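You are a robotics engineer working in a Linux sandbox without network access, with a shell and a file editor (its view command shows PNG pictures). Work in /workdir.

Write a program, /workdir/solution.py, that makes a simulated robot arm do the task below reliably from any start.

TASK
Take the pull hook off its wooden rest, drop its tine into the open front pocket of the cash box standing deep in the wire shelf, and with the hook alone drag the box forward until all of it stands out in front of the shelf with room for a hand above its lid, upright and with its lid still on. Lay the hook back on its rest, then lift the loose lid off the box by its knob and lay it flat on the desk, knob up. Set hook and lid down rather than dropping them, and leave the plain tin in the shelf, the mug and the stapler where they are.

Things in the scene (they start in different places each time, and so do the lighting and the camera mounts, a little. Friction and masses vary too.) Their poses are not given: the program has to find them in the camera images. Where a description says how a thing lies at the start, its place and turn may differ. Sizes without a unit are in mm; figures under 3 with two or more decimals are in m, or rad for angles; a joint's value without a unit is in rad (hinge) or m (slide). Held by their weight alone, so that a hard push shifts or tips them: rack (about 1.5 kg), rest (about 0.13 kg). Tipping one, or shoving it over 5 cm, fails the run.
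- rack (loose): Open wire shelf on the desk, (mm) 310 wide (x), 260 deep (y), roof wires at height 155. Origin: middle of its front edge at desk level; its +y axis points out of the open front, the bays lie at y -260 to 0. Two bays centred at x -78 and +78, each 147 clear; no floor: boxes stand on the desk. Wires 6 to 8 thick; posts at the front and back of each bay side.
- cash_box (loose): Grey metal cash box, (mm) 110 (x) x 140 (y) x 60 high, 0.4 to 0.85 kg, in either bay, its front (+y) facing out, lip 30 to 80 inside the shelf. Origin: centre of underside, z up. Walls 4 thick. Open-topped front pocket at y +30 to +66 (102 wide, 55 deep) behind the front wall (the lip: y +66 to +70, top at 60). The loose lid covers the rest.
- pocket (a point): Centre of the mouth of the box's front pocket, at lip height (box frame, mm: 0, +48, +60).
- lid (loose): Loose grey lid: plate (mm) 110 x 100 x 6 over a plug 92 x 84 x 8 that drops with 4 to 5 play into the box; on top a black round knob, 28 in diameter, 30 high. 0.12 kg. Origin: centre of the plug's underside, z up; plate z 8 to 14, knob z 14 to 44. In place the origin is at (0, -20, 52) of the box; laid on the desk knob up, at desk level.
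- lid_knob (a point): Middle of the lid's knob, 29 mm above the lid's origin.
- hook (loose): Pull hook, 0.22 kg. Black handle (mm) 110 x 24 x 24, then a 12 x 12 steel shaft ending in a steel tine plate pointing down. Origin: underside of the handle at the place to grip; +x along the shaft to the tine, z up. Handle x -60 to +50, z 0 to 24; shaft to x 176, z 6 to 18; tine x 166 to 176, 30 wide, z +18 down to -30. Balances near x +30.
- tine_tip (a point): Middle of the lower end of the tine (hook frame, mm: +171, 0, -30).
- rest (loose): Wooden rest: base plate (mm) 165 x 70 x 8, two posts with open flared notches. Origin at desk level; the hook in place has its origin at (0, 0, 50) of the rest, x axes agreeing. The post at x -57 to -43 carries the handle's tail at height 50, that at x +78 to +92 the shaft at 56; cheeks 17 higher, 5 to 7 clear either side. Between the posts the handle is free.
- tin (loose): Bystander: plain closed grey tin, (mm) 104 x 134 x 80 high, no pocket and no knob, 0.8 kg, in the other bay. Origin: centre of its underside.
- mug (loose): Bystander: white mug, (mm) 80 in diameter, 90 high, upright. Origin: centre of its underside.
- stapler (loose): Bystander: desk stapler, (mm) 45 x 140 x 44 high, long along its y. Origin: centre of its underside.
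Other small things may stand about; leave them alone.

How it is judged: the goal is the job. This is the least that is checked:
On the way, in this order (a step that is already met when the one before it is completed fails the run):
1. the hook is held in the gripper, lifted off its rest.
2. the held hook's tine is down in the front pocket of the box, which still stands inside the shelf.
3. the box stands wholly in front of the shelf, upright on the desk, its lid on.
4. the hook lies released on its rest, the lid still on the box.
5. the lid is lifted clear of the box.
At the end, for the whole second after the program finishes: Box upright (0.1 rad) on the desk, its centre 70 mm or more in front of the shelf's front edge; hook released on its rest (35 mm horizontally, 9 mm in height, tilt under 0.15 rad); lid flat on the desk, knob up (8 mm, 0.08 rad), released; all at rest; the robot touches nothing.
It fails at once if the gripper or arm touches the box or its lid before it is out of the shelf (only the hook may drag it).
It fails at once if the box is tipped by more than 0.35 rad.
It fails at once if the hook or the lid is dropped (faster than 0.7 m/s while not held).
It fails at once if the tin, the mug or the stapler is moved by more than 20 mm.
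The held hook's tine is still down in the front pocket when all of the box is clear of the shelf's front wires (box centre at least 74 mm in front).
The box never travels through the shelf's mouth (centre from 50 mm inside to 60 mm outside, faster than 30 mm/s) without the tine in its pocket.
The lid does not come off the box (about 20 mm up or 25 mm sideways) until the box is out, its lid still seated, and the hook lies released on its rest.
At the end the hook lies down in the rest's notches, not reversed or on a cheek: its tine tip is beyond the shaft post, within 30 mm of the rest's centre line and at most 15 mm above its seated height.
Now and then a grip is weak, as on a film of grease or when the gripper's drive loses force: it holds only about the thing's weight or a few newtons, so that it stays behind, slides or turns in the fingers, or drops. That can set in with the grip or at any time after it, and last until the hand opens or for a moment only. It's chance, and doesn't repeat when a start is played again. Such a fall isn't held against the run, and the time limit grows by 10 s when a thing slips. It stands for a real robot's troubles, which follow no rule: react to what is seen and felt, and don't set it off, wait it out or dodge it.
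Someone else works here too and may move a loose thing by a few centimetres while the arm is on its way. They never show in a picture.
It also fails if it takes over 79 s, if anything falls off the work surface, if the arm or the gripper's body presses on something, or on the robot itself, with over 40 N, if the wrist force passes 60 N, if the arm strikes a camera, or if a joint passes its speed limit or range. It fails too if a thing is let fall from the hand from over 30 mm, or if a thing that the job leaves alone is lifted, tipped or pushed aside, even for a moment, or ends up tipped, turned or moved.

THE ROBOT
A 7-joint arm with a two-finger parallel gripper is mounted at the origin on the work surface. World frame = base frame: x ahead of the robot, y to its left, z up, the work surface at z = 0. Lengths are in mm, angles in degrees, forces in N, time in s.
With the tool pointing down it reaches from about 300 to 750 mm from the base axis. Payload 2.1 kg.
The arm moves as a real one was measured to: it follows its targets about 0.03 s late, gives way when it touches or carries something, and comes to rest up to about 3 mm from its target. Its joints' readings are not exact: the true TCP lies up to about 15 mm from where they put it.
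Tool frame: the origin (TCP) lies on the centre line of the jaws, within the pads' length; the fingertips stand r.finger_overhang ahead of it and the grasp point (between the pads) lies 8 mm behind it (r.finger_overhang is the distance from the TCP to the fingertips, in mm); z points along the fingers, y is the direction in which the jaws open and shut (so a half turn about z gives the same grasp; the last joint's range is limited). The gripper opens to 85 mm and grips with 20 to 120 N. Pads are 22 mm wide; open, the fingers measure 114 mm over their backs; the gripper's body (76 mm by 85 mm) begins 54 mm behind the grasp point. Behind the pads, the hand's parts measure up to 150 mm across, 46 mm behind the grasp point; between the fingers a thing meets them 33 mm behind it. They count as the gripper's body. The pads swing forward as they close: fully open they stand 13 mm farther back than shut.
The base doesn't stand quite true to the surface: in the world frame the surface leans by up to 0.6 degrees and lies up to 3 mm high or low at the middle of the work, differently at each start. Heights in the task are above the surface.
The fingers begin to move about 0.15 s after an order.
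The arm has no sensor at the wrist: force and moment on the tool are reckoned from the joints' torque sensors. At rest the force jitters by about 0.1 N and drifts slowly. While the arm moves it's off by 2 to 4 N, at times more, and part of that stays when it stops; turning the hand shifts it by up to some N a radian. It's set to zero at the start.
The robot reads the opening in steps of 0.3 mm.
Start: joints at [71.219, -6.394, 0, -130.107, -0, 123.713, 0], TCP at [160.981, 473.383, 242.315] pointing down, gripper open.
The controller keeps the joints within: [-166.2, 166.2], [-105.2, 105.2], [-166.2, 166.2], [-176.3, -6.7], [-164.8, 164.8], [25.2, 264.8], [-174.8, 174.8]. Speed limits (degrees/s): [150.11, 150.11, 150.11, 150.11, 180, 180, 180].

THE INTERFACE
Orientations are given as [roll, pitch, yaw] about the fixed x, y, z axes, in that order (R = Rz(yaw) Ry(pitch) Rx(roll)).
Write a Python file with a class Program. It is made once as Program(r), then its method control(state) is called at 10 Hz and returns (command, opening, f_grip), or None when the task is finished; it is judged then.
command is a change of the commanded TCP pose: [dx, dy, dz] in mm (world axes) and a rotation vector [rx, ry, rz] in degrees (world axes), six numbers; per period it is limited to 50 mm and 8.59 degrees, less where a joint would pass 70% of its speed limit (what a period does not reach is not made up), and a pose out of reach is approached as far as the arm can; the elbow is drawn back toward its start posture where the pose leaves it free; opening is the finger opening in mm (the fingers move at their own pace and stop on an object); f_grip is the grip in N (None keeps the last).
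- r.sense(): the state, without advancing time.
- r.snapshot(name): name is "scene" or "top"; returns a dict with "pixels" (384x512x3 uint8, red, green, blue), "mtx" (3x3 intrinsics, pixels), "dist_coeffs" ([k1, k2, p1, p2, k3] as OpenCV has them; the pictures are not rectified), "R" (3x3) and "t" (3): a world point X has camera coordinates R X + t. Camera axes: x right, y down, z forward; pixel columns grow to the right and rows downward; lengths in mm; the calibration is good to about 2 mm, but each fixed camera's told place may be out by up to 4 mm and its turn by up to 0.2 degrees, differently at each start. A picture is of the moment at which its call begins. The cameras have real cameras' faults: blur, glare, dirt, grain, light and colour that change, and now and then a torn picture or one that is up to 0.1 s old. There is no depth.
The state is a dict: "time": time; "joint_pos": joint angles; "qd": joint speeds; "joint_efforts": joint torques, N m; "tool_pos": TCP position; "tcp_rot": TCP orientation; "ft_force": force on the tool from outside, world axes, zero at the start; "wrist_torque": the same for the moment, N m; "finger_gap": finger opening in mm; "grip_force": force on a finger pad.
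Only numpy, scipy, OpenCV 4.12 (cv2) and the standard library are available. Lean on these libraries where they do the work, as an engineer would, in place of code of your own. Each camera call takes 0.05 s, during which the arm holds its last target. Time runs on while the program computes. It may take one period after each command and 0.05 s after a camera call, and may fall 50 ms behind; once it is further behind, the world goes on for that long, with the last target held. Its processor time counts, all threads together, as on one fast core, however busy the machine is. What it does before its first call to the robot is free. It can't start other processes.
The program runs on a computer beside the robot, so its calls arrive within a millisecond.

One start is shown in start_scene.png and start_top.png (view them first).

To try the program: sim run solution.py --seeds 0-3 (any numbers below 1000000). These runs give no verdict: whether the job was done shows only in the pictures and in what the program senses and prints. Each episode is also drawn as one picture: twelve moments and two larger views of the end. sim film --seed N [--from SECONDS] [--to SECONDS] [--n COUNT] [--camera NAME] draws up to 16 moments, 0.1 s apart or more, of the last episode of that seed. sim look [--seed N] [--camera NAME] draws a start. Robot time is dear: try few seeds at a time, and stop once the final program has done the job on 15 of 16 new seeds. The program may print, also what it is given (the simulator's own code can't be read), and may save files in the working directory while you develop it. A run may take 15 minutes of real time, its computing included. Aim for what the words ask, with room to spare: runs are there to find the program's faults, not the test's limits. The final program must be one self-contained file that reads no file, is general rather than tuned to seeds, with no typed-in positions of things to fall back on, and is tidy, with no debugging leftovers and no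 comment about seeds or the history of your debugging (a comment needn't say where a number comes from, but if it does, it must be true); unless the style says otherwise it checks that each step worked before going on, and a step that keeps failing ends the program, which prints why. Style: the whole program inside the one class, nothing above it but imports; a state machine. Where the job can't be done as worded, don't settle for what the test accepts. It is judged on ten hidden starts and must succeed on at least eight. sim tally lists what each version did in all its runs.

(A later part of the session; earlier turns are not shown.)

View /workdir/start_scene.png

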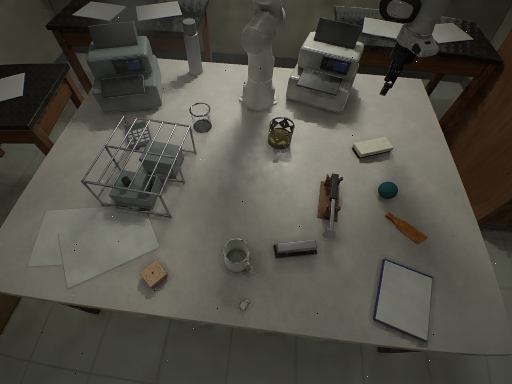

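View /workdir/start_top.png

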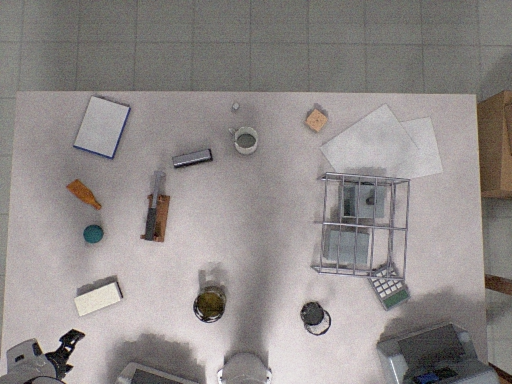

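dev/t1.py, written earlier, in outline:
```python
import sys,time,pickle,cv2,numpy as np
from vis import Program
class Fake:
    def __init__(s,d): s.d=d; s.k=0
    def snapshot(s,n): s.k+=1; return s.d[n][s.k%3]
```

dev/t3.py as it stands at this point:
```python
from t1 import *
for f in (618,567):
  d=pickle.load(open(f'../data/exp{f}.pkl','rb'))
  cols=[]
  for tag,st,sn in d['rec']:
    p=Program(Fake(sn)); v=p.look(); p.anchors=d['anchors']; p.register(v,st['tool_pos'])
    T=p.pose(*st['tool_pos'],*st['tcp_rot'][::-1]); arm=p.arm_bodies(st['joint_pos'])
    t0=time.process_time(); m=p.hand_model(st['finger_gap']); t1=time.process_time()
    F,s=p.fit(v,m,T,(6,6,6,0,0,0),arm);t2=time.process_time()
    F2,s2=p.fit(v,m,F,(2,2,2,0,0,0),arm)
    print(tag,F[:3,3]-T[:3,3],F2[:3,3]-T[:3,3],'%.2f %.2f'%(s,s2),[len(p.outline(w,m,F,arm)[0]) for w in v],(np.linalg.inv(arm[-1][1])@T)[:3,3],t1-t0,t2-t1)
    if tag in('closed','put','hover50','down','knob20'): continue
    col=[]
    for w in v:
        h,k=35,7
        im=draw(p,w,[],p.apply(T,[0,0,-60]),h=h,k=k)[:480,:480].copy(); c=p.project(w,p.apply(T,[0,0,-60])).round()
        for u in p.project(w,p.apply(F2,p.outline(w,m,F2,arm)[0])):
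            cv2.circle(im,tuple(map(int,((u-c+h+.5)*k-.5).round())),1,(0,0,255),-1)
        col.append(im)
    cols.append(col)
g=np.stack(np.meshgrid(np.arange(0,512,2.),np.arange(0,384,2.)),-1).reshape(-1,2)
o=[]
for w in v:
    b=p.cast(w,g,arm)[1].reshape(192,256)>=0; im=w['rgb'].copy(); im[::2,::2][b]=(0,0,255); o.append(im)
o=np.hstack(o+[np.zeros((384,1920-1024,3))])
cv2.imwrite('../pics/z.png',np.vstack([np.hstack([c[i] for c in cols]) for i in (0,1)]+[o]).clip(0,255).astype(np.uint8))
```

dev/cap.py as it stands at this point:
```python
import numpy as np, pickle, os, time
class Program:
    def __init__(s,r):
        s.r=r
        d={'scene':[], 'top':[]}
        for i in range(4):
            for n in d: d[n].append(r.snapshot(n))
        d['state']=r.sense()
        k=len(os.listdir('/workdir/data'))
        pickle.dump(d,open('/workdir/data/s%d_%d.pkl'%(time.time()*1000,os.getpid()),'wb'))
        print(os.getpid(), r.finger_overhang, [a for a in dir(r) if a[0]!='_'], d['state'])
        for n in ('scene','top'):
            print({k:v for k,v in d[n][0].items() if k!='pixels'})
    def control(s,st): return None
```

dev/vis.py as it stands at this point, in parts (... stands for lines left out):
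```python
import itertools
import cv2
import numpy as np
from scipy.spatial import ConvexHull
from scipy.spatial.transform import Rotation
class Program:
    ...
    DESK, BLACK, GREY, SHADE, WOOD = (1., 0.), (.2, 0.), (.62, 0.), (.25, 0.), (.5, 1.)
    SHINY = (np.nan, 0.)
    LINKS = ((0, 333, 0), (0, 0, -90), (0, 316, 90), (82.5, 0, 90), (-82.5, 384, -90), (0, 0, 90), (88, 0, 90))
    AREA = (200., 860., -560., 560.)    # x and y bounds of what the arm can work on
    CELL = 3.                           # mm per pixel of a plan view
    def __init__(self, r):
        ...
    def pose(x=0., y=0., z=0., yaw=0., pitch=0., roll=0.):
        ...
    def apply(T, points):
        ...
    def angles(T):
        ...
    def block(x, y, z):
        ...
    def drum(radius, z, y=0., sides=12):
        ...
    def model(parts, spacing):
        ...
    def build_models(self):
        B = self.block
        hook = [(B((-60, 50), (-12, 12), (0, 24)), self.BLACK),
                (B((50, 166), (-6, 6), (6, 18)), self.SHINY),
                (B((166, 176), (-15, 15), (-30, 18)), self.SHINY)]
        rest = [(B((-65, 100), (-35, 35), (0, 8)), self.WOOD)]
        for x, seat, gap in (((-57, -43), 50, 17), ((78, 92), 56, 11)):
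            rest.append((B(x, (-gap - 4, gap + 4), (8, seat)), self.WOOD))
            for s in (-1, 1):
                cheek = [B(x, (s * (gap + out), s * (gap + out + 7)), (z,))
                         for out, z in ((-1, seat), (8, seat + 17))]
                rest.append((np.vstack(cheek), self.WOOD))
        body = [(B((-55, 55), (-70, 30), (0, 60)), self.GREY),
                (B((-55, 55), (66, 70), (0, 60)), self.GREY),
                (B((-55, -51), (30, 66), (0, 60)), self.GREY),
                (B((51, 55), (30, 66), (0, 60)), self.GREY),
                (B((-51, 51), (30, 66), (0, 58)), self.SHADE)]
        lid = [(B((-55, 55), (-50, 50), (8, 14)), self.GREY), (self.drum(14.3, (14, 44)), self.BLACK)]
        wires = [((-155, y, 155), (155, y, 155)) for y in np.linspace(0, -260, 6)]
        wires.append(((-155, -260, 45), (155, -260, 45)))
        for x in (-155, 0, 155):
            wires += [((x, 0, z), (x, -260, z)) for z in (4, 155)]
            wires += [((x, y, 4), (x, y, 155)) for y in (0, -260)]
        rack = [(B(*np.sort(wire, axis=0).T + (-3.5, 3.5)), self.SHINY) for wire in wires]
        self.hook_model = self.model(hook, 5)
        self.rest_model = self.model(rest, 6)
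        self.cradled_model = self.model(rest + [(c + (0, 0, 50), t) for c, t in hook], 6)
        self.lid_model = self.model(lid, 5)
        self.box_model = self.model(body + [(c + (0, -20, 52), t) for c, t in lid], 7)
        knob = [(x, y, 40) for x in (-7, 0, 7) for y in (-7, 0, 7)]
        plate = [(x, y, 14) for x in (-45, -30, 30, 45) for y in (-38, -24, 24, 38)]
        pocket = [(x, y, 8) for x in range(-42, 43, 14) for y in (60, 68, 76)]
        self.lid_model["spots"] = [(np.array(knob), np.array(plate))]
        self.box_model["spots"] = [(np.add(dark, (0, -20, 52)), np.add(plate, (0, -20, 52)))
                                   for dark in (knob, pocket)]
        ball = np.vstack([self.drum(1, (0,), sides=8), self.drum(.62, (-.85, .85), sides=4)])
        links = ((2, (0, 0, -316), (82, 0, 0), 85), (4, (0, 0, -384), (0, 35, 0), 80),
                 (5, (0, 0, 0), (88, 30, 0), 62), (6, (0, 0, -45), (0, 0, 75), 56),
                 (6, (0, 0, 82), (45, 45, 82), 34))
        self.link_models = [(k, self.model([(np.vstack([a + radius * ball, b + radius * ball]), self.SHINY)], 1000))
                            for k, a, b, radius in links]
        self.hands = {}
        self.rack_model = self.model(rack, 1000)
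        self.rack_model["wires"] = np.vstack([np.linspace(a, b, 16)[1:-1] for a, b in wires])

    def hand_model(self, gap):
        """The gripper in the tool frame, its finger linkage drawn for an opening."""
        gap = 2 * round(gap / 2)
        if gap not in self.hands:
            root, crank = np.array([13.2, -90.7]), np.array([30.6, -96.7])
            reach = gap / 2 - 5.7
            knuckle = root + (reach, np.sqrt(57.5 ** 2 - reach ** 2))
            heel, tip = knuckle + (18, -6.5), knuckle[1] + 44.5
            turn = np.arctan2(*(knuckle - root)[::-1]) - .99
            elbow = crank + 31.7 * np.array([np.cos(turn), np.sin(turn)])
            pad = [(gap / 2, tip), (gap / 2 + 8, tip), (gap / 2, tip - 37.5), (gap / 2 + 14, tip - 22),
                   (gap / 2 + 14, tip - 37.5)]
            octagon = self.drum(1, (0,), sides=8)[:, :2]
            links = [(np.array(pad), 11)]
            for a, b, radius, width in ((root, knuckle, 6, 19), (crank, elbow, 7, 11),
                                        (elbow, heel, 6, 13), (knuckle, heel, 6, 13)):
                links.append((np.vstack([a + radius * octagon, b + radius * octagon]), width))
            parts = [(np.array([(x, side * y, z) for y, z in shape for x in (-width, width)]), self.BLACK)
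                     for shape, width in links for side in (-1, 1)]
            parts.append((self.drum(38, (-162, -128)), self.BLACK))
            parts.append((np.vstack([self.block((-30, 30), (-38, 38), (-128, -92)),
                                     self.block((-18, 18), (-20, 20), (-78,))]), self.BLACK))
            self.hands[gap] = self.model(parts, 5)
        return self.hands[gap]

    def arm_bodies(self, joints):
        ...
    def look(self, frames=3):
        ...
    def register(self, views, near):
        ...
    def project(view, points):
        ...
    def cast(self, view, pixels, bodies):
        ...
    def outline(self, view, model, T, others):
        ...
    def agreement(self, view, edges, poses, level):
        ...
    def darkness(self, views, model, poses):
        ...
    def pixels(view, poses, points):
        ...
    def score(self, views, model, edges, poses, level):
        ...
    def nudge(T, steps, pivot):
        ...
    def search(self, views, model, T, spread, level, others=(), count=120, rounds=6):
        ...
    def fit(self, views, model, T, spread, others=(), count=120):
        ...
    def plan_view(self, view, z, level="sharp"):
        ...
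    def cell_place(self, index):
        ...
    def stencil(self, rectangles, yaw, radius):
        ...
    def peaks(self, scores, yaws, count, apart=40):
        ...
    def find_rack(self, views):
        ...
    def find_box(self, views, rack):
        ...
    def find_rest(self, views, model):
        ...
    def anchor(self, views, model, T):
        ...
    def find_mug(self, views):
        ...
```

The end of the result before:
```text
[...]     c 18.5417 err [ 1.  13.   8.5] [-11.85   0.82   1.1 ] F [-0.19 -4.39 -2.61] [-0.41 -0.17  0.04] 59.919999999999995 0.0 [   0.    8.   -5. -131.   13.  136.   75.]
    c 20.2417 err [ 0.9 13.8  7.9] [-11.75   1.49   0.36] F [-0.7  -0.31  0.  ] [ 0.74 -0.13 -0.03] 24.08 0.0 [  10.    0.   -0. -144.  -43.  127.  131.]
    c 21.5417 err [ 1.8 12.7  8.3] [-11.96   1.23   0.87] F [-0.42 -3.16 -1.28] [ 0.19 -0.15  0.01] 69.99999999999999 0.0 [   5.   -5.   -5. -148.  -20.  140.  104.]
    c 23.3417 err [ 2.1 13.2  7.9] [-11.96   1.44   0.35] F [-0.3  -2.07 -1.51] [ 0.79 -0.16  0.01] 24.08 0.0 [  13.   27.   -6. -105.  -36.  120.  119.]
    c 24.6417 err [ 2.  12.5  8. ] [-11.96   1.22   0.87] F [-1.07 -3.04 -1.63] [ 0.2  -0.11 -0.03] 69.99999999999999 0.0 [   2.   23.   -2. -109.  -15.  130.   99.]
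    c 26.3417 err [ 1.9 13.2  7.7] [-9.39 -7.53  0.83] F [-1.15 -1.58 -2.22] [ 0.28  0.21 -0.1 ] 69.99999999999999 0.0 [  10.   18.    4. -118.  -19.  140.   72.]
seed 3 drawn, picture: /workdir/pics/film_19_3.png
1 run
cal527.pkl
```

```bash
cd /workdir/dev; cat > t4.py <<'E'
from t1 import *
from scipy.optimize import least_squares
from scipy.spatial.transform import Rotation
d=pickle.load(open('../data/cal527.pkl','rb'))
p=Program(None); p.anchors=d['anchors']
obs=[]
for tag,st,sn in d['rec']:
    p.r=Fake(sn); v=p.look(); p.register(v,st['tool_pos']); obs.append((st,v))
def fk(st,x):
    T=p.arm_bodies(st['joint_pos']+x[:7])[-1][1]@p.pose(z=269.4); T0=p.arm_bodies(st['joint_pos'])[-1][1]@p.pose(z=269.4)
    N=p.pose(*st['tool_pos'],*st['tcp_rot'][::-1])
    return p.pose(*x[7:10])@T@np.linalg.inv(T0)@N
x=np.zeros(11); x[7:10]=-3,0,-3
for it in range(4):
    M=[]
    for st,v in obs:
        T=fk(st,x); m=p.hand_model(st['finger_gap']); arm=p.arm_bodies(st['joint_pos'])
        for w in v:
            pts,n,c,sh,wt=p.outline(w,m,T,arm); k=wt>.9; pts,n=pts[k],(n*np.sign(c[:,:1]))[k]
            if not len(pts): continue
            uv=p.project(w,p.apply(T,pts)); o=np.arange(-2.5,2.51,.1)
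            f=lambda e:cv2.remap(w['sharp'],(uv[:,None]+(o+e)[None,:,None]*n[:,None]).astype(np.float32),None,cv2.INTER_LINEAR)[...,0]
            r=f(.8)-f(-.8); g=r.max(1)>.45
            M.append((st,w,pts[g],n[g],(uv+o[r.argmax(1)][:,None]*n)[g]))
    def res(x,pri=True):
        return np.concatenate([((p.project(w,p.apply(fk(st,x),pts))-uv)*n).sum(1)-x[10] for st,w,pts,n,uv in M]+[x[:7]/.5,x[7:10]/5])
    x=least_squares(res,x,loss='cauchy',f_scale=.4).x; print(x,np.median(abs(res(x))))
E=[]
for st,v in obs:
    T=fk(st,x); N=p.pose(*st['tool_pos'],*st['tcp_rot'][::-1]); F,s=p.fit(v,p.hand_model(st['finger_gap']),N,(6,6,6,0,0,0),p.arm_bodies(st['joint_pos']))
    print(st['tool_pos'].round(),st['tcp_rot'].round(),st['finger_gap'],T[:3,3]-st['tool_pos'],Rotation.from_matrix(T[:3,:3]@N[:3,:3].T).as_rotvec(degrees=True),'fit-err',F[:3,3]-T[:3,3],'%.2f'%s)
ims=[]
for i in (0,2,3,5,6,8,9,10,12,14):
    st,v=obs[i]; T=fk(st,x); m=p.hand_model(st['finger_gap']); col=[]
    for w in v:
        h,k=32,6
        im=draw(p,w,[],p.apply(T,[0,0,-60]),h=h,k=k)[:380,:380].copy(); c=p.project(w,p.apply(T,[0,0,-60])).round()
        for u in p.project(w,p.apply(T,p.outline(w,m,T,p.arm_bodies(st['joint_pos']))[0])):
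            cv2.circle(im,tuple(map(int,((u-c+h+.5)*k-.5).round())),1,(0,0,255),-1)
        col.append(im)
    ims.append(np.vstack(col))
cv2.imwrite('../pics/z.png',np.vstack([np.hstack(ims[:5]),np.hstack(ims[5:])]))
E
python3 t4.py
```

View /workdir/pics/z.png

```text
[-0.    0.54  0.05 -0.2   0.31 -0.44  0.1   0.95 -2.78 -0.33  0.4 ] 0.39394473919503037
[-0.08  0.72  0.06 -0.26  0.25 -0.43  0.42  1.64 -2.11  0.91  0.43] 0.36696701380734476
[-0.11  0.73  0.09 -0.27  0.22 -0.45  0.53  1.7  -2.04  1.04  0.43] 0.36103249742949844
[-0.09  0.76  0.1  -0.25  0.21 -0.46  0.62  1.71 -2.22  1.24  0.43] 0.3573374911022459
[450. 200. 140.] [180. -22.   0.] 85.11999999999999 [-3.53 -6.05 -8.19] [-0.48  1.19 -0.88] fit-err [-3.91  2.15 -3.74] 0.51
[450. 200. 140.] [180. -22.   0.] 50.12 [-3.56 -5.98 -8.2 ] [-0.46  1.2  -0.88] fit-err [-2.97  1.91 -3.99] 0.54
[450. 200. 140.] [180. -22.  -0.] 24.08 [-3.59 -5.93 -8.2 ] [-0.44  1.21 -0.88] fit-err [-2.51  1.52 -2.96] 0.56
[513. 132. 123.] [-180.  -34.   -0.] 59.919999999999995 [-2.26 -4.93 -7.68] [-0.09  0.88 -0.92] fit-err [-0.82  0.79 -1.17] 0.58
[522. 133. 128.] [178. -13.  -0.] 85.11999999999999 [-5.05 -3.94 -8.75] [-0.12  1.42 -0.82] fit-err [ 1.14  0.27 -0.22] 0.51
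[521. 133. 128.] [178. -34. -44.] 85.11999999999999 [-3.81 -6.2  -7.76] [-0.44  0.83 -0.9 ] fit-err [0.53 1.1  0.42] 0.52
[521. 134. 128.] [178. -42. -44.] 24.08 [-3.4  -6.62 -7.29] [-0.47  0.66 -0.86] fit-err [ 0.3   1.14 -0.07] 0.57
[522.  63. 128.] [178. -34. -89.] 24.08 [-4.93 -5.14 -6.94] [-0.58  0.92 -0.85] fit-err [ 1.23  3.37 -0.11] 0.49
[522.  63. 128.] [178. -47. -88.] 85.11999999999999 [-4.62 -5.69 -6.15] [-0.71  0.7  -0.8 ] fit-err [ 0.7   0.63 -1.2 ] 0.48
[521.  63. 128.] [178. -34. -89.] 59.919999999999995 [-4.88 -5.28 -6.84] [-0.61  0.9  -0.86] fit-err [ 0.9   2.84 -0.78] 0.50
[521. -17. 128.] [179. -12. -89.] 85.11999999999999 [-5.45 -3.02 -7.78] [-0.15  1.31 -0.85] fit-err [-2.18  2.85 -0.4 ] 0.38
[521. -16. 128.] [179. -12. -89.] 59.919999999999995 [-5.47 -2.95 -7.82] [-0.13  1.31 -0.85] fit-err [0.13 0.94 1.75] 0.39
[521. -17. 128.] [179.   8. -89.] 59.919999999999995 [-5.27 -0.9  -7.86] [ 0.26  1.53 -0.7 ] fit-err [-8.02 -3.57 -9.01] 0.43
[431. -36. 128.] [178. -34. -89.] 24.08 [-5.26 -4.22 -5.68] [-0.39  0.96 -0.85] fit-err [1.32 1.74 1.29] 0.39
[432. -37. 128.] [179. -12. -89.] 69.99999999999999 [-5.55 -2.69 -6.6 ] [-0.09  1.31 -0.85] fit-err [-1.46  0.79 -0.83] 0.38
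[622. -37. 128.] [178. -34. -89.] 24.08 [-5.23 -3.81 -8.77] [-0.26  1.   -0.88] fit-err [ 1.28  1.95 -0.21] 0.48
[622. -38. 128.] [179. -12. -89.] 69.99999999999999 [-5.36 -2.17 -9.5 ] [ 0.06  1.33 -0.84] fit-err [ -7.12   0.15 -10.45] 0.36
[602. 113. 128.] [179. -12. -44.] 69.99999999999999 [-5.13 -3.76 -9.58] [-0.15  1.33 -0.84] fit-err [-1.88  0.62 -5.08] 0.45
```

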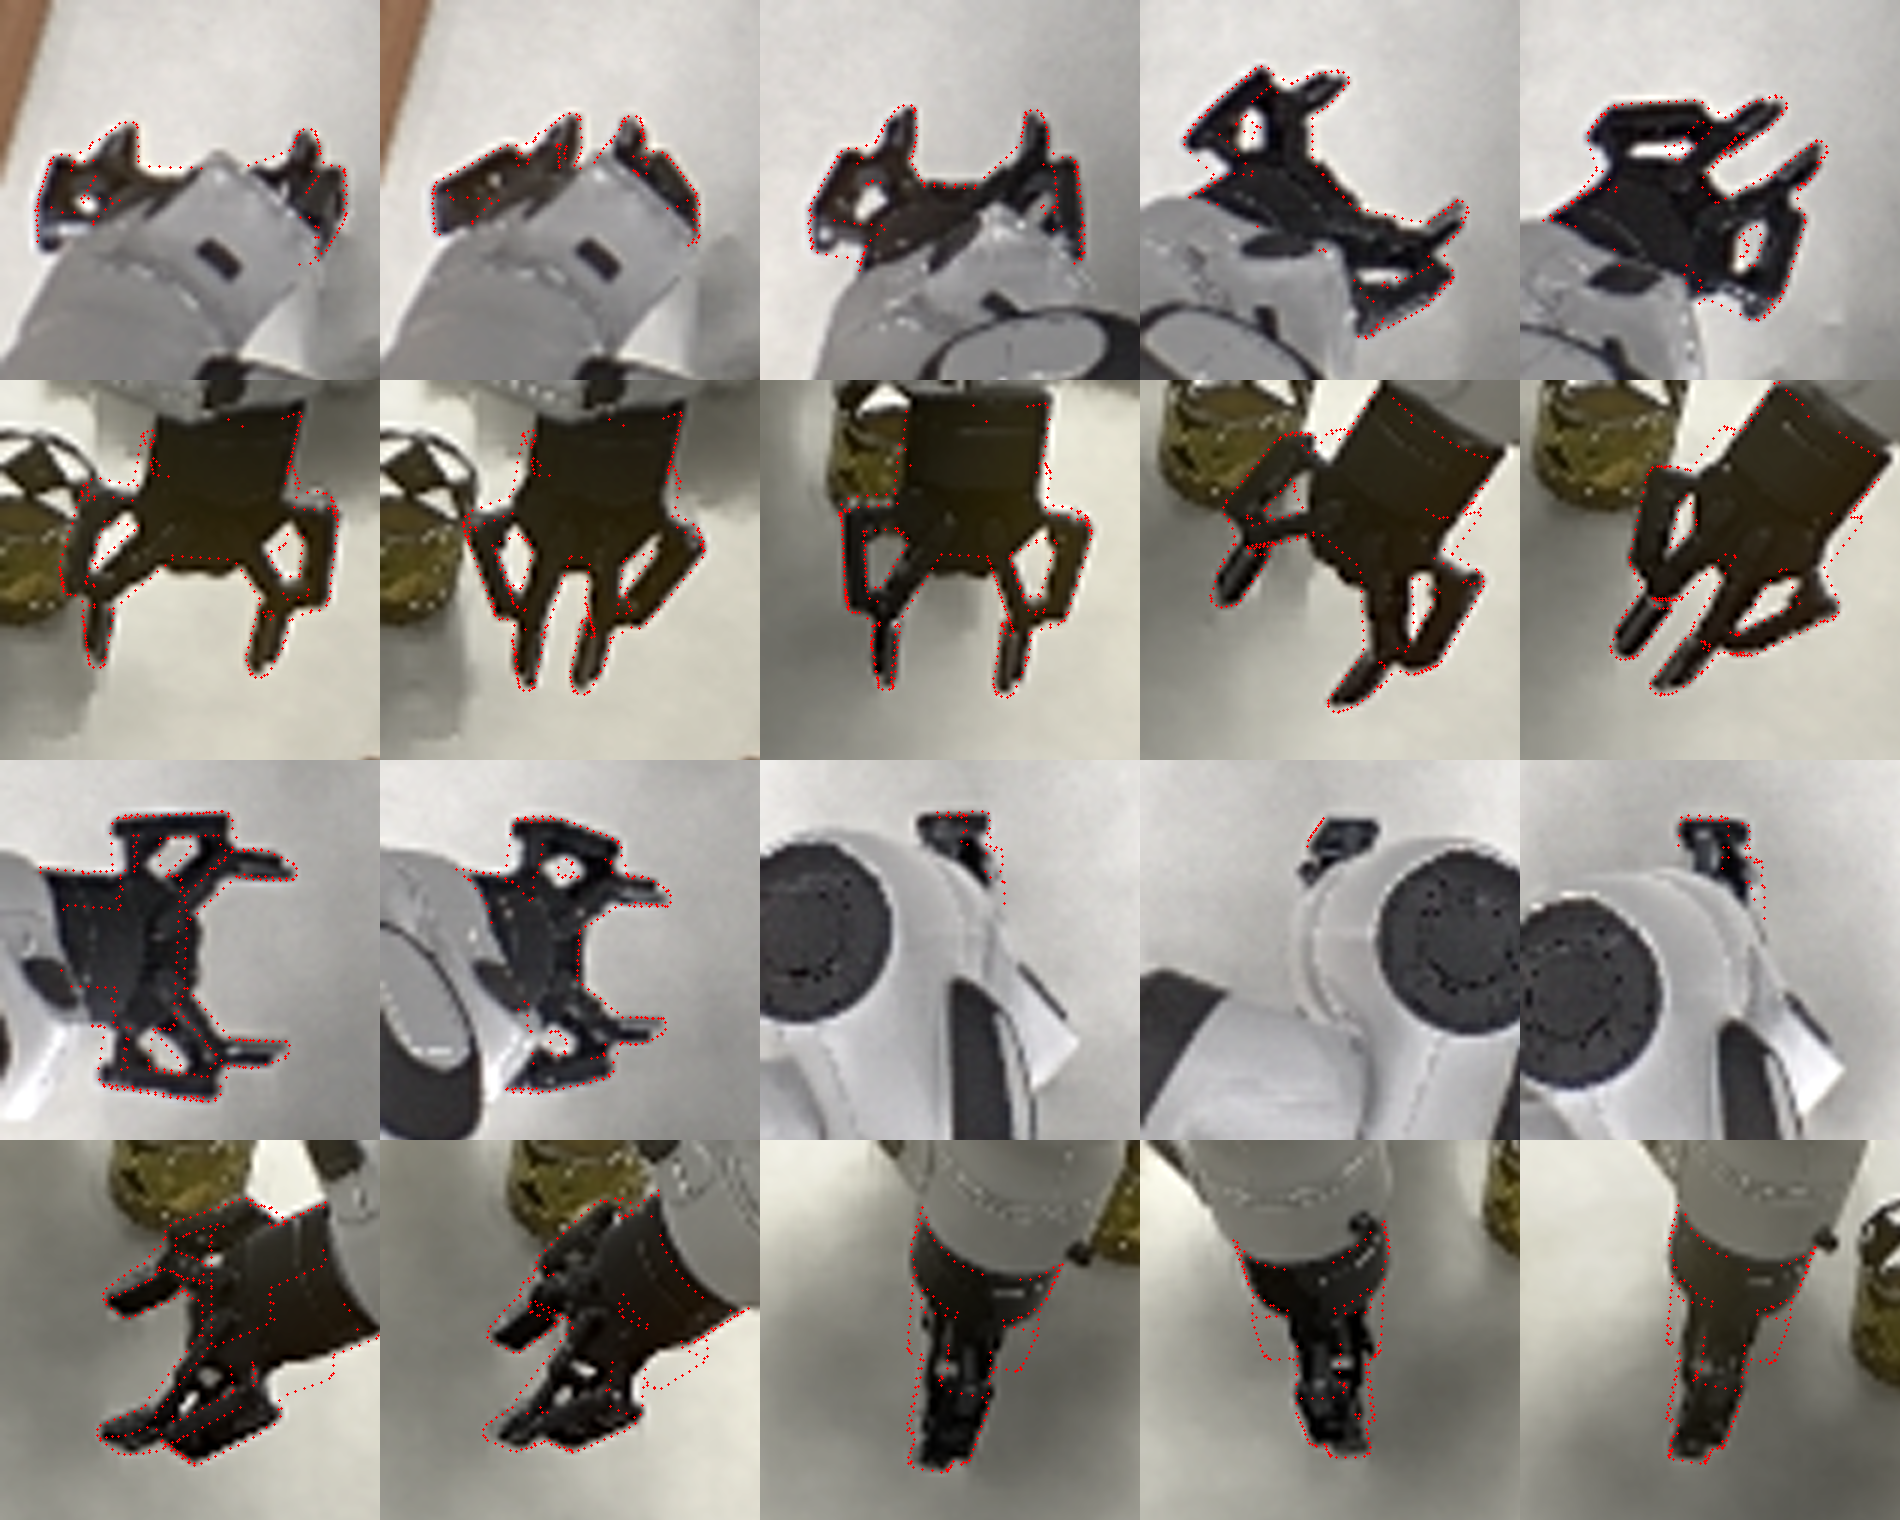

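```bash
cd /workdir/dev; python3 - <<'E'
s=open('vis.py').read()
a=s.index("            pad = [(gap"); b=s.index("            self.hands[gap] =")
s=s[:a]+'''            pad = [(gap / 2 + out, tip - back) for out, back in ((1, 1), (6, 1), (1, 38), (12, 22), (12, 38))]
            octagon = self.drum(1, (0,), sides=8)[:, :2]
            links = [(np.array(pad), 9.5)]
            for a, b, radius, width in ((root, knuckle, 4.5, 16), (crank, elbow, 5, 9),
                                        (elbow, heel, 4.5, 11), (knuckle, heel, 5, 11)):
                links.append((np.vstack([a + radius * octagon, b + radius * octagon]), width))
            parts = [(np.array([(x, side * y, z) for y, z in shape for x in (-width, width)]), self.BLACK)
                     for shape, width in links for side in (-1, 1)]
            parts.append((self.drum(36.5, (-162, -114)), self.BLACK))
            parts.append((np.vstack([self.block((-15, 15), (-37, 37), (-114, -92)),
                                     self.block((-15, 15), (-16, 16), (-74,))]), self.BLACK))
'''+s[b:]
s=s.replace("(6, (0, 0, -45), (0, 0, 75), 56)","(6, (0, 0, -45), (0, 0, 75), 52)")
open('vis.py','w').write(s)
E
python3 t4.py; python3 t3.py | cut -c1-90; python3 t4.py >/dev/null
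```

View /workdir/pics/z.png

```text
[-0.15  0.36  0.06 -0.37  0.37 -0.43 -0.02  1.79 -1.6  -0.42 -0.18] 0.34822353714551074
[-0.23  0.4   0.1  -0.39  0.32 -0.46  0.1   1.99 -1.14 -0.05 -0.18] 0.32777926302078064
[-0.22  0.43  0.11 -0.38  0.29 -0.47  0.18  2.01 -1.24  0.13 -0.18] 0.3194430311038761
[-0.19  0.38  0.08 -0.4   0.31 -0.47  0.17  1.99 -1.25 -0.21 -0.18] 0.3233799429549993
[450. 200. 140.] [180. -22.   0.] 85.11999999999999 [-2.9  -6.   -7.53] [-0.49  1.02 -0.68] fit-err [-1.13  1.89 -5.74] 0.55
[450. 200. 140.] [180. -22.   0.] 50.12 [-2.91 -5.98 -7.53] [-0.48  1.03 -0.68] fit-err [ 0.56  0.56 -0.68] 0.57
[450. 200. 140.] [180. -22.  -0.] 24.08 [-2.92 -5.96 -7.54] [-0.47  1.03 -0.68] fit-err [ 0.81  0.58 -1.38] 0.58
[513. 132. 123.] [-180.  -34.   -0.] 59.919999999999995 [-1.5  -4.97 -6.62] [-0.24  0.65 -0.76] fit-err [ 0.67  0.52 -0.93] 0.60
[522. 133. 128.] [178. -13.  -0.] 85.11999999999999 [-4.47 -4.17 -7.8 ] [-0.14  1.23 -0.58] fit-err [ 2.44 -0.28  0.13] 0.53
[521. 133. 128.] [178. -34. -44.] 85.11999999999999 [-3.36 -6.31 -6.83] [-0.47  0.83 -0.74] fit-err [ 1.49  0.69 -0.17] 0.57
[521. 134. 128.] [178. -42. -44.] 24.08 [-2.98 -6.74 -6.39] [-0.52  0.7  -0.74] fit-err [ 1.09  0.47 -1.3 ] 0.63
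[522.  63. 128.] [178. -34. -89.] 24.08 [-4.73 -4.95 -6.09] [-0.39  1.   -0.69] fit-err [ 1.27  0.92 -2.36] 0.57
[522.  63. 128.] [178. -47. -88.] 85.11999999999999 [-4.47 -5.49 -5.37] [-0.51  0.87 -0.71] fit-err [ 0.59 -0.62 -2.44] 0.56
[521.  63. 128.] [178. -34. -89.] 59.919999999999995 [-4.7  -5.04 -6.05] [-0.41  0.99 -0.69] fit-err [ 1.05  0.55 -2.83] 0.59
[521. -17. 128.] [179. -12. -89.] 85.11999999999999 [-5.27 -2.72 -6.95] [ 0.    1.19 -0.61] fit-err [-0.02  0.43 -3.67] 0.49
[521. -16. 128.] [179. -12. -89.] 59.919999999999995 [-5.28 -2.69 -6.96] [ 0.01  1.19 -0.61] fit-err [2.08 0.1  0.76] 0.51
[521. -17. 128.] [179.   8. -89.] 59.919999999999995 [-4.95 -0.7  -6.86] [ 0.36  1.24 -0.45] fit-err [-1.06 -1.93 -3.01] 0.59
[431. -36. 128.] [178. -34. -89.] 24.08 [-5.27 -4.   -5.33] [-0.28  1.   -0.69] fit-err [ 1.78 -0.32  0.34] 0.50
[432. -37. 128.] [179. -12. -89.] 69.99999999999999 [-5.44 -2.32 -6.25] [ 0.02  1.19 -0.61] fit-err [ 3.12 -0.06  1.51] 0.53
[622. -37. 128.] [178. -34. -89.] 24.08 [-5.05 -3.84 -7.39] [-0.12  1.04 -0.71] fit-err [ 1.79 -0.22 -1.1 ] 0.51
[622. -38. 128.] [179. -12. -89.] 69.99999999999999 [-5.07 -2.23 -7.98] [ 0.16  1.2  -0.59] fit-err [ 0.77 -0.6  -5.01] 0.51
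[602. 113. 128.] [179. -12. -44.] 69.99999999999999 [-4.58 -3.96 -8.15] [-0.12  1.21 -0.59] fit-err [ 1.1  -0.42 -2.1 ] 0.54
hover85 [ -5.2   -5.17 -11.71] [ -5.79  -4.95 -12.32] 0.49 0.49 [135, 279] [ -0.   -0.  26
hover50 [ -6.07  -4.6  -13.21] [ -5.94  -4.74 -12.81] 0.50 0.49 [147, 256] [ -0.   -0.  26
down [ -4.58  -6.42 -11.62] [ -4.83  -6.3  -11.98] 0.49 0.49 [156, 271] [ -0.   -0.  269.4
closed [ -5.2   -5.74 -11.47] [ -5.08  -5.79 -11.3 ] 0.44 0.44 [135, 280] [ -0.   -0.  269
lifted [-3.42 -5.9  -9.6 ] [-3.5  -5.81 -9.51] 0.41 0.41 [148, 278] [ -0.   -0.  269.4] 0.
stage [-3.02 -3.42 -6.19] [-3.03 -3.51 -6.07] 0.37 0.36 [109, 162] [ -0.    0.  269.4] 0.0
put [ -4.39  -5.7  -11.95] [ -4.57  -5.58 -12.55] 0.48 0.48 [157, 271] [ -0.   -0.  269.4]
knob0 [-2.79 -3.   -5.95] [-3.94 -3.21 -7.71] 0.60 0.60 [0, 170] [ -0.    0.  269.4] 0.022
knob20 [-4.42 -3.66 -9.15] [-4.65 -3.76 -9.96] 0.53 0.52 [75, 173] [ -0.    0.  269.4] 0.0
hover85 [ -3.59  -2.4  -13.35] [ -3.66  -2.37 -13.45] 0.51 0.51 [133, 289] [ -0.   -0.  26
hover50 [ -3.93  -1.91 -15.61] [ -3.74  -2.17 -15.27] 0.50 0.50 [151, 272] [ -0.   -0.  26
down [ -3.79  -3.13 -15.96] [ -3.64  -3.32 -15.8 ] 0.50 0.51 [152, 286] [ -0.   -0.  269.4
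closed [ -1.69  -4.21 -10.75] [ -1.73  -4.17 -10.77] 0.45 0.45 [134, 293] [ -0.   -0.  269
lifted [-0.96 -3.69 -9.9 ] [ -1.07  -3.72 -10.03] 0.48 0.48 [141, 290] [ -0.   -0.  269.4]
stage [-2.61 -1.15 -6.99] [-2.94 -1.37 -7.64] 0.42 0.42 [112, 171] [ -0.    0.  269.4] 0.0
put [ -4.05  -2.22 -16.24] [ -4.16  -2.14 -16.36] 0.49 0.49 [155, 286] [ -0.   -0.  269.4]
knob0 [-4.17 -0.21 -5.95] [ -7.8   -0.76 -10.6 ] 0.64 0.63 [10, 174] [ -0.    0.  269.4] 0
knob20 [-4.89 -0.67 -6.67] [-4.97 -0.76 -6.73] 0.59 0.59 [80, 179] [ -0.    0.  269.4] 0.0
```

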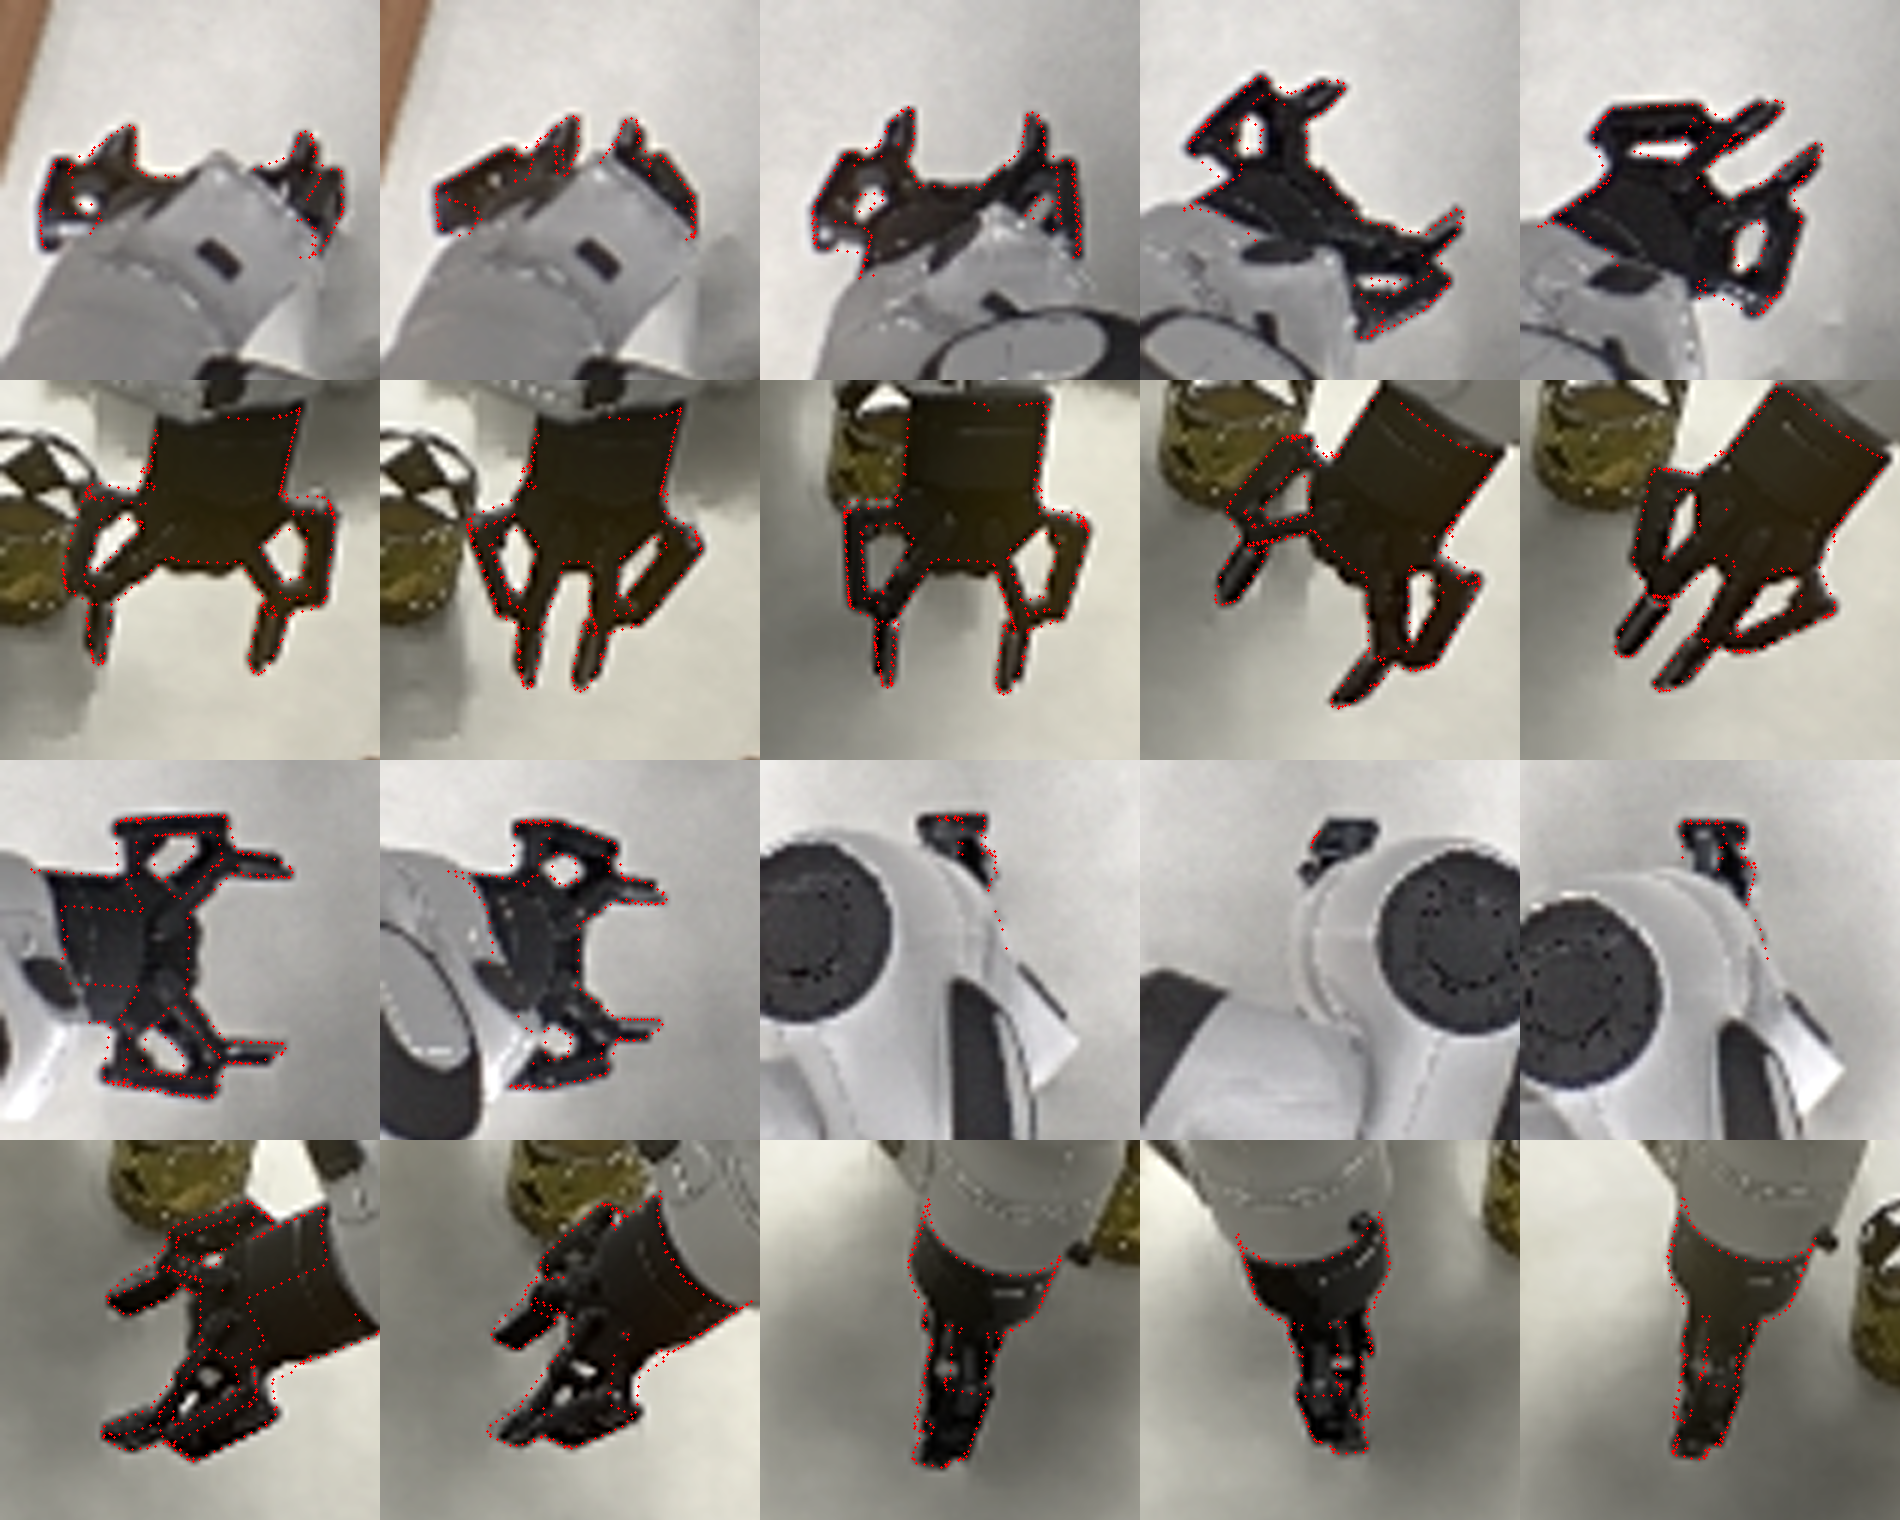

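```bash
cd /workdir; sed -i 's/(-16, 16), (-74,)/(-16, 16), (-71,)/; s/((1, 1), (6, 1), (1, 38)/((1, 0), (6, 0), (1, 38)/' dev/vis.py; sed -i 's/range(4)/range(3)/' dev/cap.py; sim run dev/cap.py --seeds 16-55 >/dev/null; cd data; i=16; for f in $(ls s1*.pkl | sort -t_ -k2 -n); do mv $f c$i.pkl; i=$((i+1)); done; cd ../dev; python3 t1.py 'range(16,56)' 1 | sed 's/ sh .*//; s/\[0.0[0-9] .*//; s/mug \[[^]]*\]//' | paste - -
```

```text
16 rack [ 622.1 -112.    -6.7] [0.59 0.57] box [  76.8 -101.6   -5.3] [0.16 0.39] rest [400.3 286.3  -0.4] 0.35 [0.29 0.39]	      [0.77, 0.44, 0.39] inrack [154.9   77.69] 
17 rack [ 488.1 -124.6    6.1] [0.56 0.55] box [ -80.1 -115.3    3.3] [0.47 0.1 ] rest [452.3 332.1  -3.4] 0.27 [0.27 0.36]	      [0.63, 0.43, 0.41] inrack [265.19  82.94] 
18 rack [ 466.9 -116.7    1.2] [0.62 0.6 ] box [ -80.2 -126.1   -1.9] [0.6  0.14] rest [431.2 321.7   5.7] 0.40 [0.32 0.43]	      [0.71, 0.45, 0.39] inrack [293.2   96.57] 
19 rack [ 620.9 -266.4   -3.6] [0.5  0.48] box [ -77.4 -110.7    6.2] [0.5  0.14] rest [431.  426.7  -1.8] 0.36 [0.32 0.38]	      [0.69, 0.46, 0.38] inrack [ 97.13 210.87] 
20 rack [ 449.7 -106.    -2.3] [0.54 0.53] box [  75.  -107.4    5.7] [0.16 0.35] rest [343.3 428.3  13.2] 0.25 [0.2  0.29]	      [0.77, 0.43, 0.35] inrack [316.   113.75] 
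21 rack [ 592.  -266.4   -5.7] [0.54 0.52] box [ -71.2 -119.8    0.3] [0.46 0.09] rest [431.5 313.2 -10.2] 0.37 [0.29 0.4 ]	      [0.75, 0.48, 0.4] inrack [105.32 194.71] 
22 rack [ 547.9 -167.3   -5.1] [0.56 0.54] box [ -77.2 -111.9    0.6] [0.52 0.07] rest [469.5 252.3 -12.4] 0.40 [0.34 0.45]	      [0.68, 0.39, 0.39] inrack [174.71 169.49] 
23 rack [ 562.1 -197.4   -1.7] [0.58 0.56] box [ -79.2 -129.5    1.5] [0.41 0.11] rest [498.4 252.5  -9.7] 0.37 [0.34 0.43]	      [0.8, 0.53, 0.43] inrack [192.04 135.03] 
24 rack [ 613.8 -317.8    0.1] [0.56 0.54] box [ -78.9 -144.9    5.1] [0.51 0.09] rest [389.7 324.7  -0.5] 0.38 [0.29 0.4 ]	      [0.71, 0.42, 0.39] inrack [168.94 285.34] 
25 rack [ 672.7 -153.4   -5.4] [0.54 0.52] box [ -76.6 -100.2   -2.7] [0.4 0.1] rest [398.  284.3  -1.9] 0.34 [0.33 0.41]	      [0.82, 0.44, 0.42] inrack [100.6  128.44] 
26 rack [ 554.3 -199.1    1.8] [0.58 0.55] box [ -77.7 -101.1    3.6] [0.43 0.09] rest [437.8 222.6  -3.3] 0.41 [0.36 0.47]	      [0.84, 0.4, 0.39] inrack [254.59 180.  ] 
27 rack [ 549.7 -165.1   -5.4] [0.6  0.58] box [  79.8 -126.1   -2.5] [0.17 0.5 ] rest [425.3 335.3 -14. ] 0.39 [0.35 0.45]	      [0.82, 0.46, 0.43] inrack [203.73 186.01] 
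28 rack [ 467.7 -143.1    0.1] [0.61 0.6 ] box [  83.5 -108.7   -2.9] [0.16 0.41] rest [398.6 259.9   4.3] 0.36 [0.31 0.4 ]	      [0.81, 0.48, 0.33] inrack [287.4  155.82] 
29 rack [ 527.4 -248.8   -1.1] [0.55 0.53] box [  72.8 -137.7    2.3] 	      [0.74, 0.42, 0.37] inrack [274.69 215.86] 
30 rack [ 615.9 -276.9    2.5] [0.49 0.48] box [ -72.5 -122.7   -0.8] [0.47 0.09] rest [443.1 348.2  -7.1] 0.37 [0.32 0.41]	      [0.7, 0.38, 0.37] inrack [168.6  255.67] 
31 rack [ 592.  -174.9   -2.5] [0.58 0.56] box [  74.1 -101.8   -2.3] [0.12 0.46] rest [377.7 336.6   4.3] 0.35 [0.29 0.4 ]	      [0.75, 0.47, 0.41] inrack [148.68 125.44] 
32 rack [614.2 -75.   -6.1] [0.65 0.64] box [  75.1 -110.3    3.9] [0.11 0.44] rest [399.6 452.   -9.6] 0.36 [0.26 0.38]	      [0.83, 0.47, 0.44] inrack [182.56  96.1 ] 
33 rack [ 522.7 -213.9   -2.3] [0.55 0.53] box [  72.1 -139.5   -2.4] [0.12 0.39] rest [464.3 192.2  13.1] 0.34 [0.32 0.38]	      [0.72, 0.42, 0.34] inrack [227.2  203.31] 
34 rack [ 454.5 -141.4    1. ] [0.58 0.56] box [ -71.1 -105.5   -1.5] [0.49 0.09] rest [414.2 244.2  -9.4] 0.41 [0.36 0.47]	      [0.74, 0.47, 0.39] inrack [290.37 110.62] 
35 rack [ 552.3 -129.7   -0.1] [0.54 0.52] box [  82.4 -134.8   -3.6] [0.17 0.43] rest [505.9 238.5  11.7] 0.36 [0.34 0.43]	      [0.6, 0.44, 0.41] inrack [232.52 119.05] 
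36 rack [ 529.1 -205.6   -2.1] [0.52 0.51] box [ -75.4 -100.4    2.2] [0.48 0.06] rest [407.  338.3   3.5] 0.32 [0.28 0.38]	      [0.65, 0.38, 0.37] inrack [286.26 160.12] 
37 rack [ 523.6 -125.5   -3.5] [0.67 0.64] box [  75.9 -122.6    0.8] [0.12 0.43] rest [349.6 285.1  -2.8] 0.42 [0.36 0.46]	      [0.84, 0.47, 0.43] inrack [238.37  90.05] 
38 rack [ 626.1 -305.3    2.4] [0.61 0.58] box [ -76.1 -110.5    4.3] [0.53 0.13] rest [467.5 239.2 -12. ] 0.43 [0.37 0.48]	      [0.77, 0.54, 0.42] inrack [192.34 220.44] 
39 rack [ 566.  -204.7    6.4] [0.54 0.51] box [ -80.  -146.2    4.9] [0.53 0.1 ] rest [489.1 243.8   5.2] 0.35 [0.33 0.41]	      [0.71, 0.48, 0.44] inrack [186.94 158.7 ] 
40 rack [ 530.4 -225.7   -1.2] [0.54 0.51] box [  74.9 -141.6    3. ] [0.11 0.46] rest [464.8 242.7  12.3] 0.37 [0.35 0.44]	      [0.66, 0.43, 0.43] inrack [230.43 159.4 ] 
41 rack [ 531.3 -130.7    3. ] [0.61 0.59] box [  74.7 -144.4   -3.6] [0.12 0.47] rest [393.1 385.4   0.7] 0.33 [0.27 0.36]	      [0.76, 0.51, 0.44] inrack [234.87  92.48] 
42 rack [ 576.8 -282.4    1.7] [0.47 0.46] box [ -71.7 -146.5   -0.6] [0.42 0.1 ] rest [494.2 279.4   1.2] 0.30 [0.29 0.36]	      [0.74, 0.45, 0.43] inrack [202.34 202.41] 
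43 rack [ 462.9 -132.1   -2.8] [0.59 0.56] box [ -75.2 -110.1   -1.2] [0.44 0.11] rest [426.7 403.5  10.5] 0.32 [0.32 0.36]	      [0.81, 0.4, 0.39] inrack [316.95 112.63] 
44 rack [ 585.4 -220.    -5.8] [0.59 0.56] box [ -74.4 -103.7   -0.5] [0.51 0.13] rest [442.2 295.2 -10.5] 0.32 [0.33 0.42]	      [0.8, 0.45, 0.38] inrack [162.06 202.39] 
45 rack [ 638.8 -105.     4.7] [0.58 0.56] box [ -73.1 -132.7    1.8] [0.57 0.12] rest [410.8 290.2  -6.1] 0.43 [0.36 0.47]	      [0.51, 0.45, 0.43] inrack [213.65  46.82] 
46 rack [ 582.4 -153.3    2.6] [0.59 0.57] box [  73.8 -125.3    3.6] [0.1  0.42] rest [367.5 344.8   7.4] 0.37 [0.29 0.41]	      [0.67, 0.43, 0.43] inrack [178.92  71.41] 
47 rack [ 576.8 -174.9    4.7] [0.6  0.57] box [  75.8 -126.2   -1.8] [0.15 0.4 ] rest [487.6 353.4   0. ] 0.31 [0.26 0.35]	      [0.7, 0.45, 0.45] inrack [209.57  80.87] 
48 rack [ 417.5 -112.7    6.7] [0.56 0.55] box [  81.4 -119.3   -0.7] 	      [0.69, 0.4, 0.4] inrack [357.75  24.34] 
49 rack [ 525.5 -170.3    4.5] [0.6  0.57] box [ -78.2 -110.5    0.5] [0.53 0.15] rest [492.  224.  -12.5] 0.40 [0.37 0.47]	      [0.8, 0.42, 0.42] inrack [249.57  91.86] 
50 rack [ 541.8 -186.8    1.7] [0.59 0.56] box [  79.6 -111.8    2.2] [0.1  0.45] rest [352.6 263.2  -6.9] 0.39 [0.34 0.45]	      [0.65, 0.39, 0.38] inrack [217.07 130.52] 
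51 rack [ 564.8 -139.    -5.4] [0.62 0.6 ] box [  80.5 -139.3    3.5] [0.14 0.44] rest [393.9 391.    3.4] 0.27 [0.24 0.33]	      [0.79, 0.52, 0.46] inrack [203.43 123.8 ] 
52 rack [ 573.  -262.4    2.6] [0.56 0.54] box [ -72.1 -106.2   -1.2] [0.48 0.08] rest [494.5 241.8 -14.1] 0.43 [0.35 0.47]	      [0.76, 0.43, 0.38] inrack [239.1  195.71] 
53 rack [ 548.1 -111.4    1.7] [0.57 0.55] box [  78.9 -143.3    4.6] [0.19 0.45] rest [442.1 263.7  10. ] 0.37 [0.31 0.42]	      [0.61, 0.48, 0.44] inrack [271.76  56.26] 
54 rack [ 552.6 -101.9    7. ] [0.58 0.57] box [  78.1 -136.4    0.3] [0.12 0.56] rest [440.5 321.5  -2.1] 0.32 [0.27 0.37]	      [0.7, 0.55, 0.37] inrack [234.04  23.59] 
55 rack [ 584.8 -173.    -3.8] [0.62 0.61] box [ -72.7 -138.6    2.4] [0.49 0.11] rest [455.2 300.3   7.6] 0.29 [0.32 0.38]	      [0.69, 0.51, 0.38] inrack [153.59 163.64]
```

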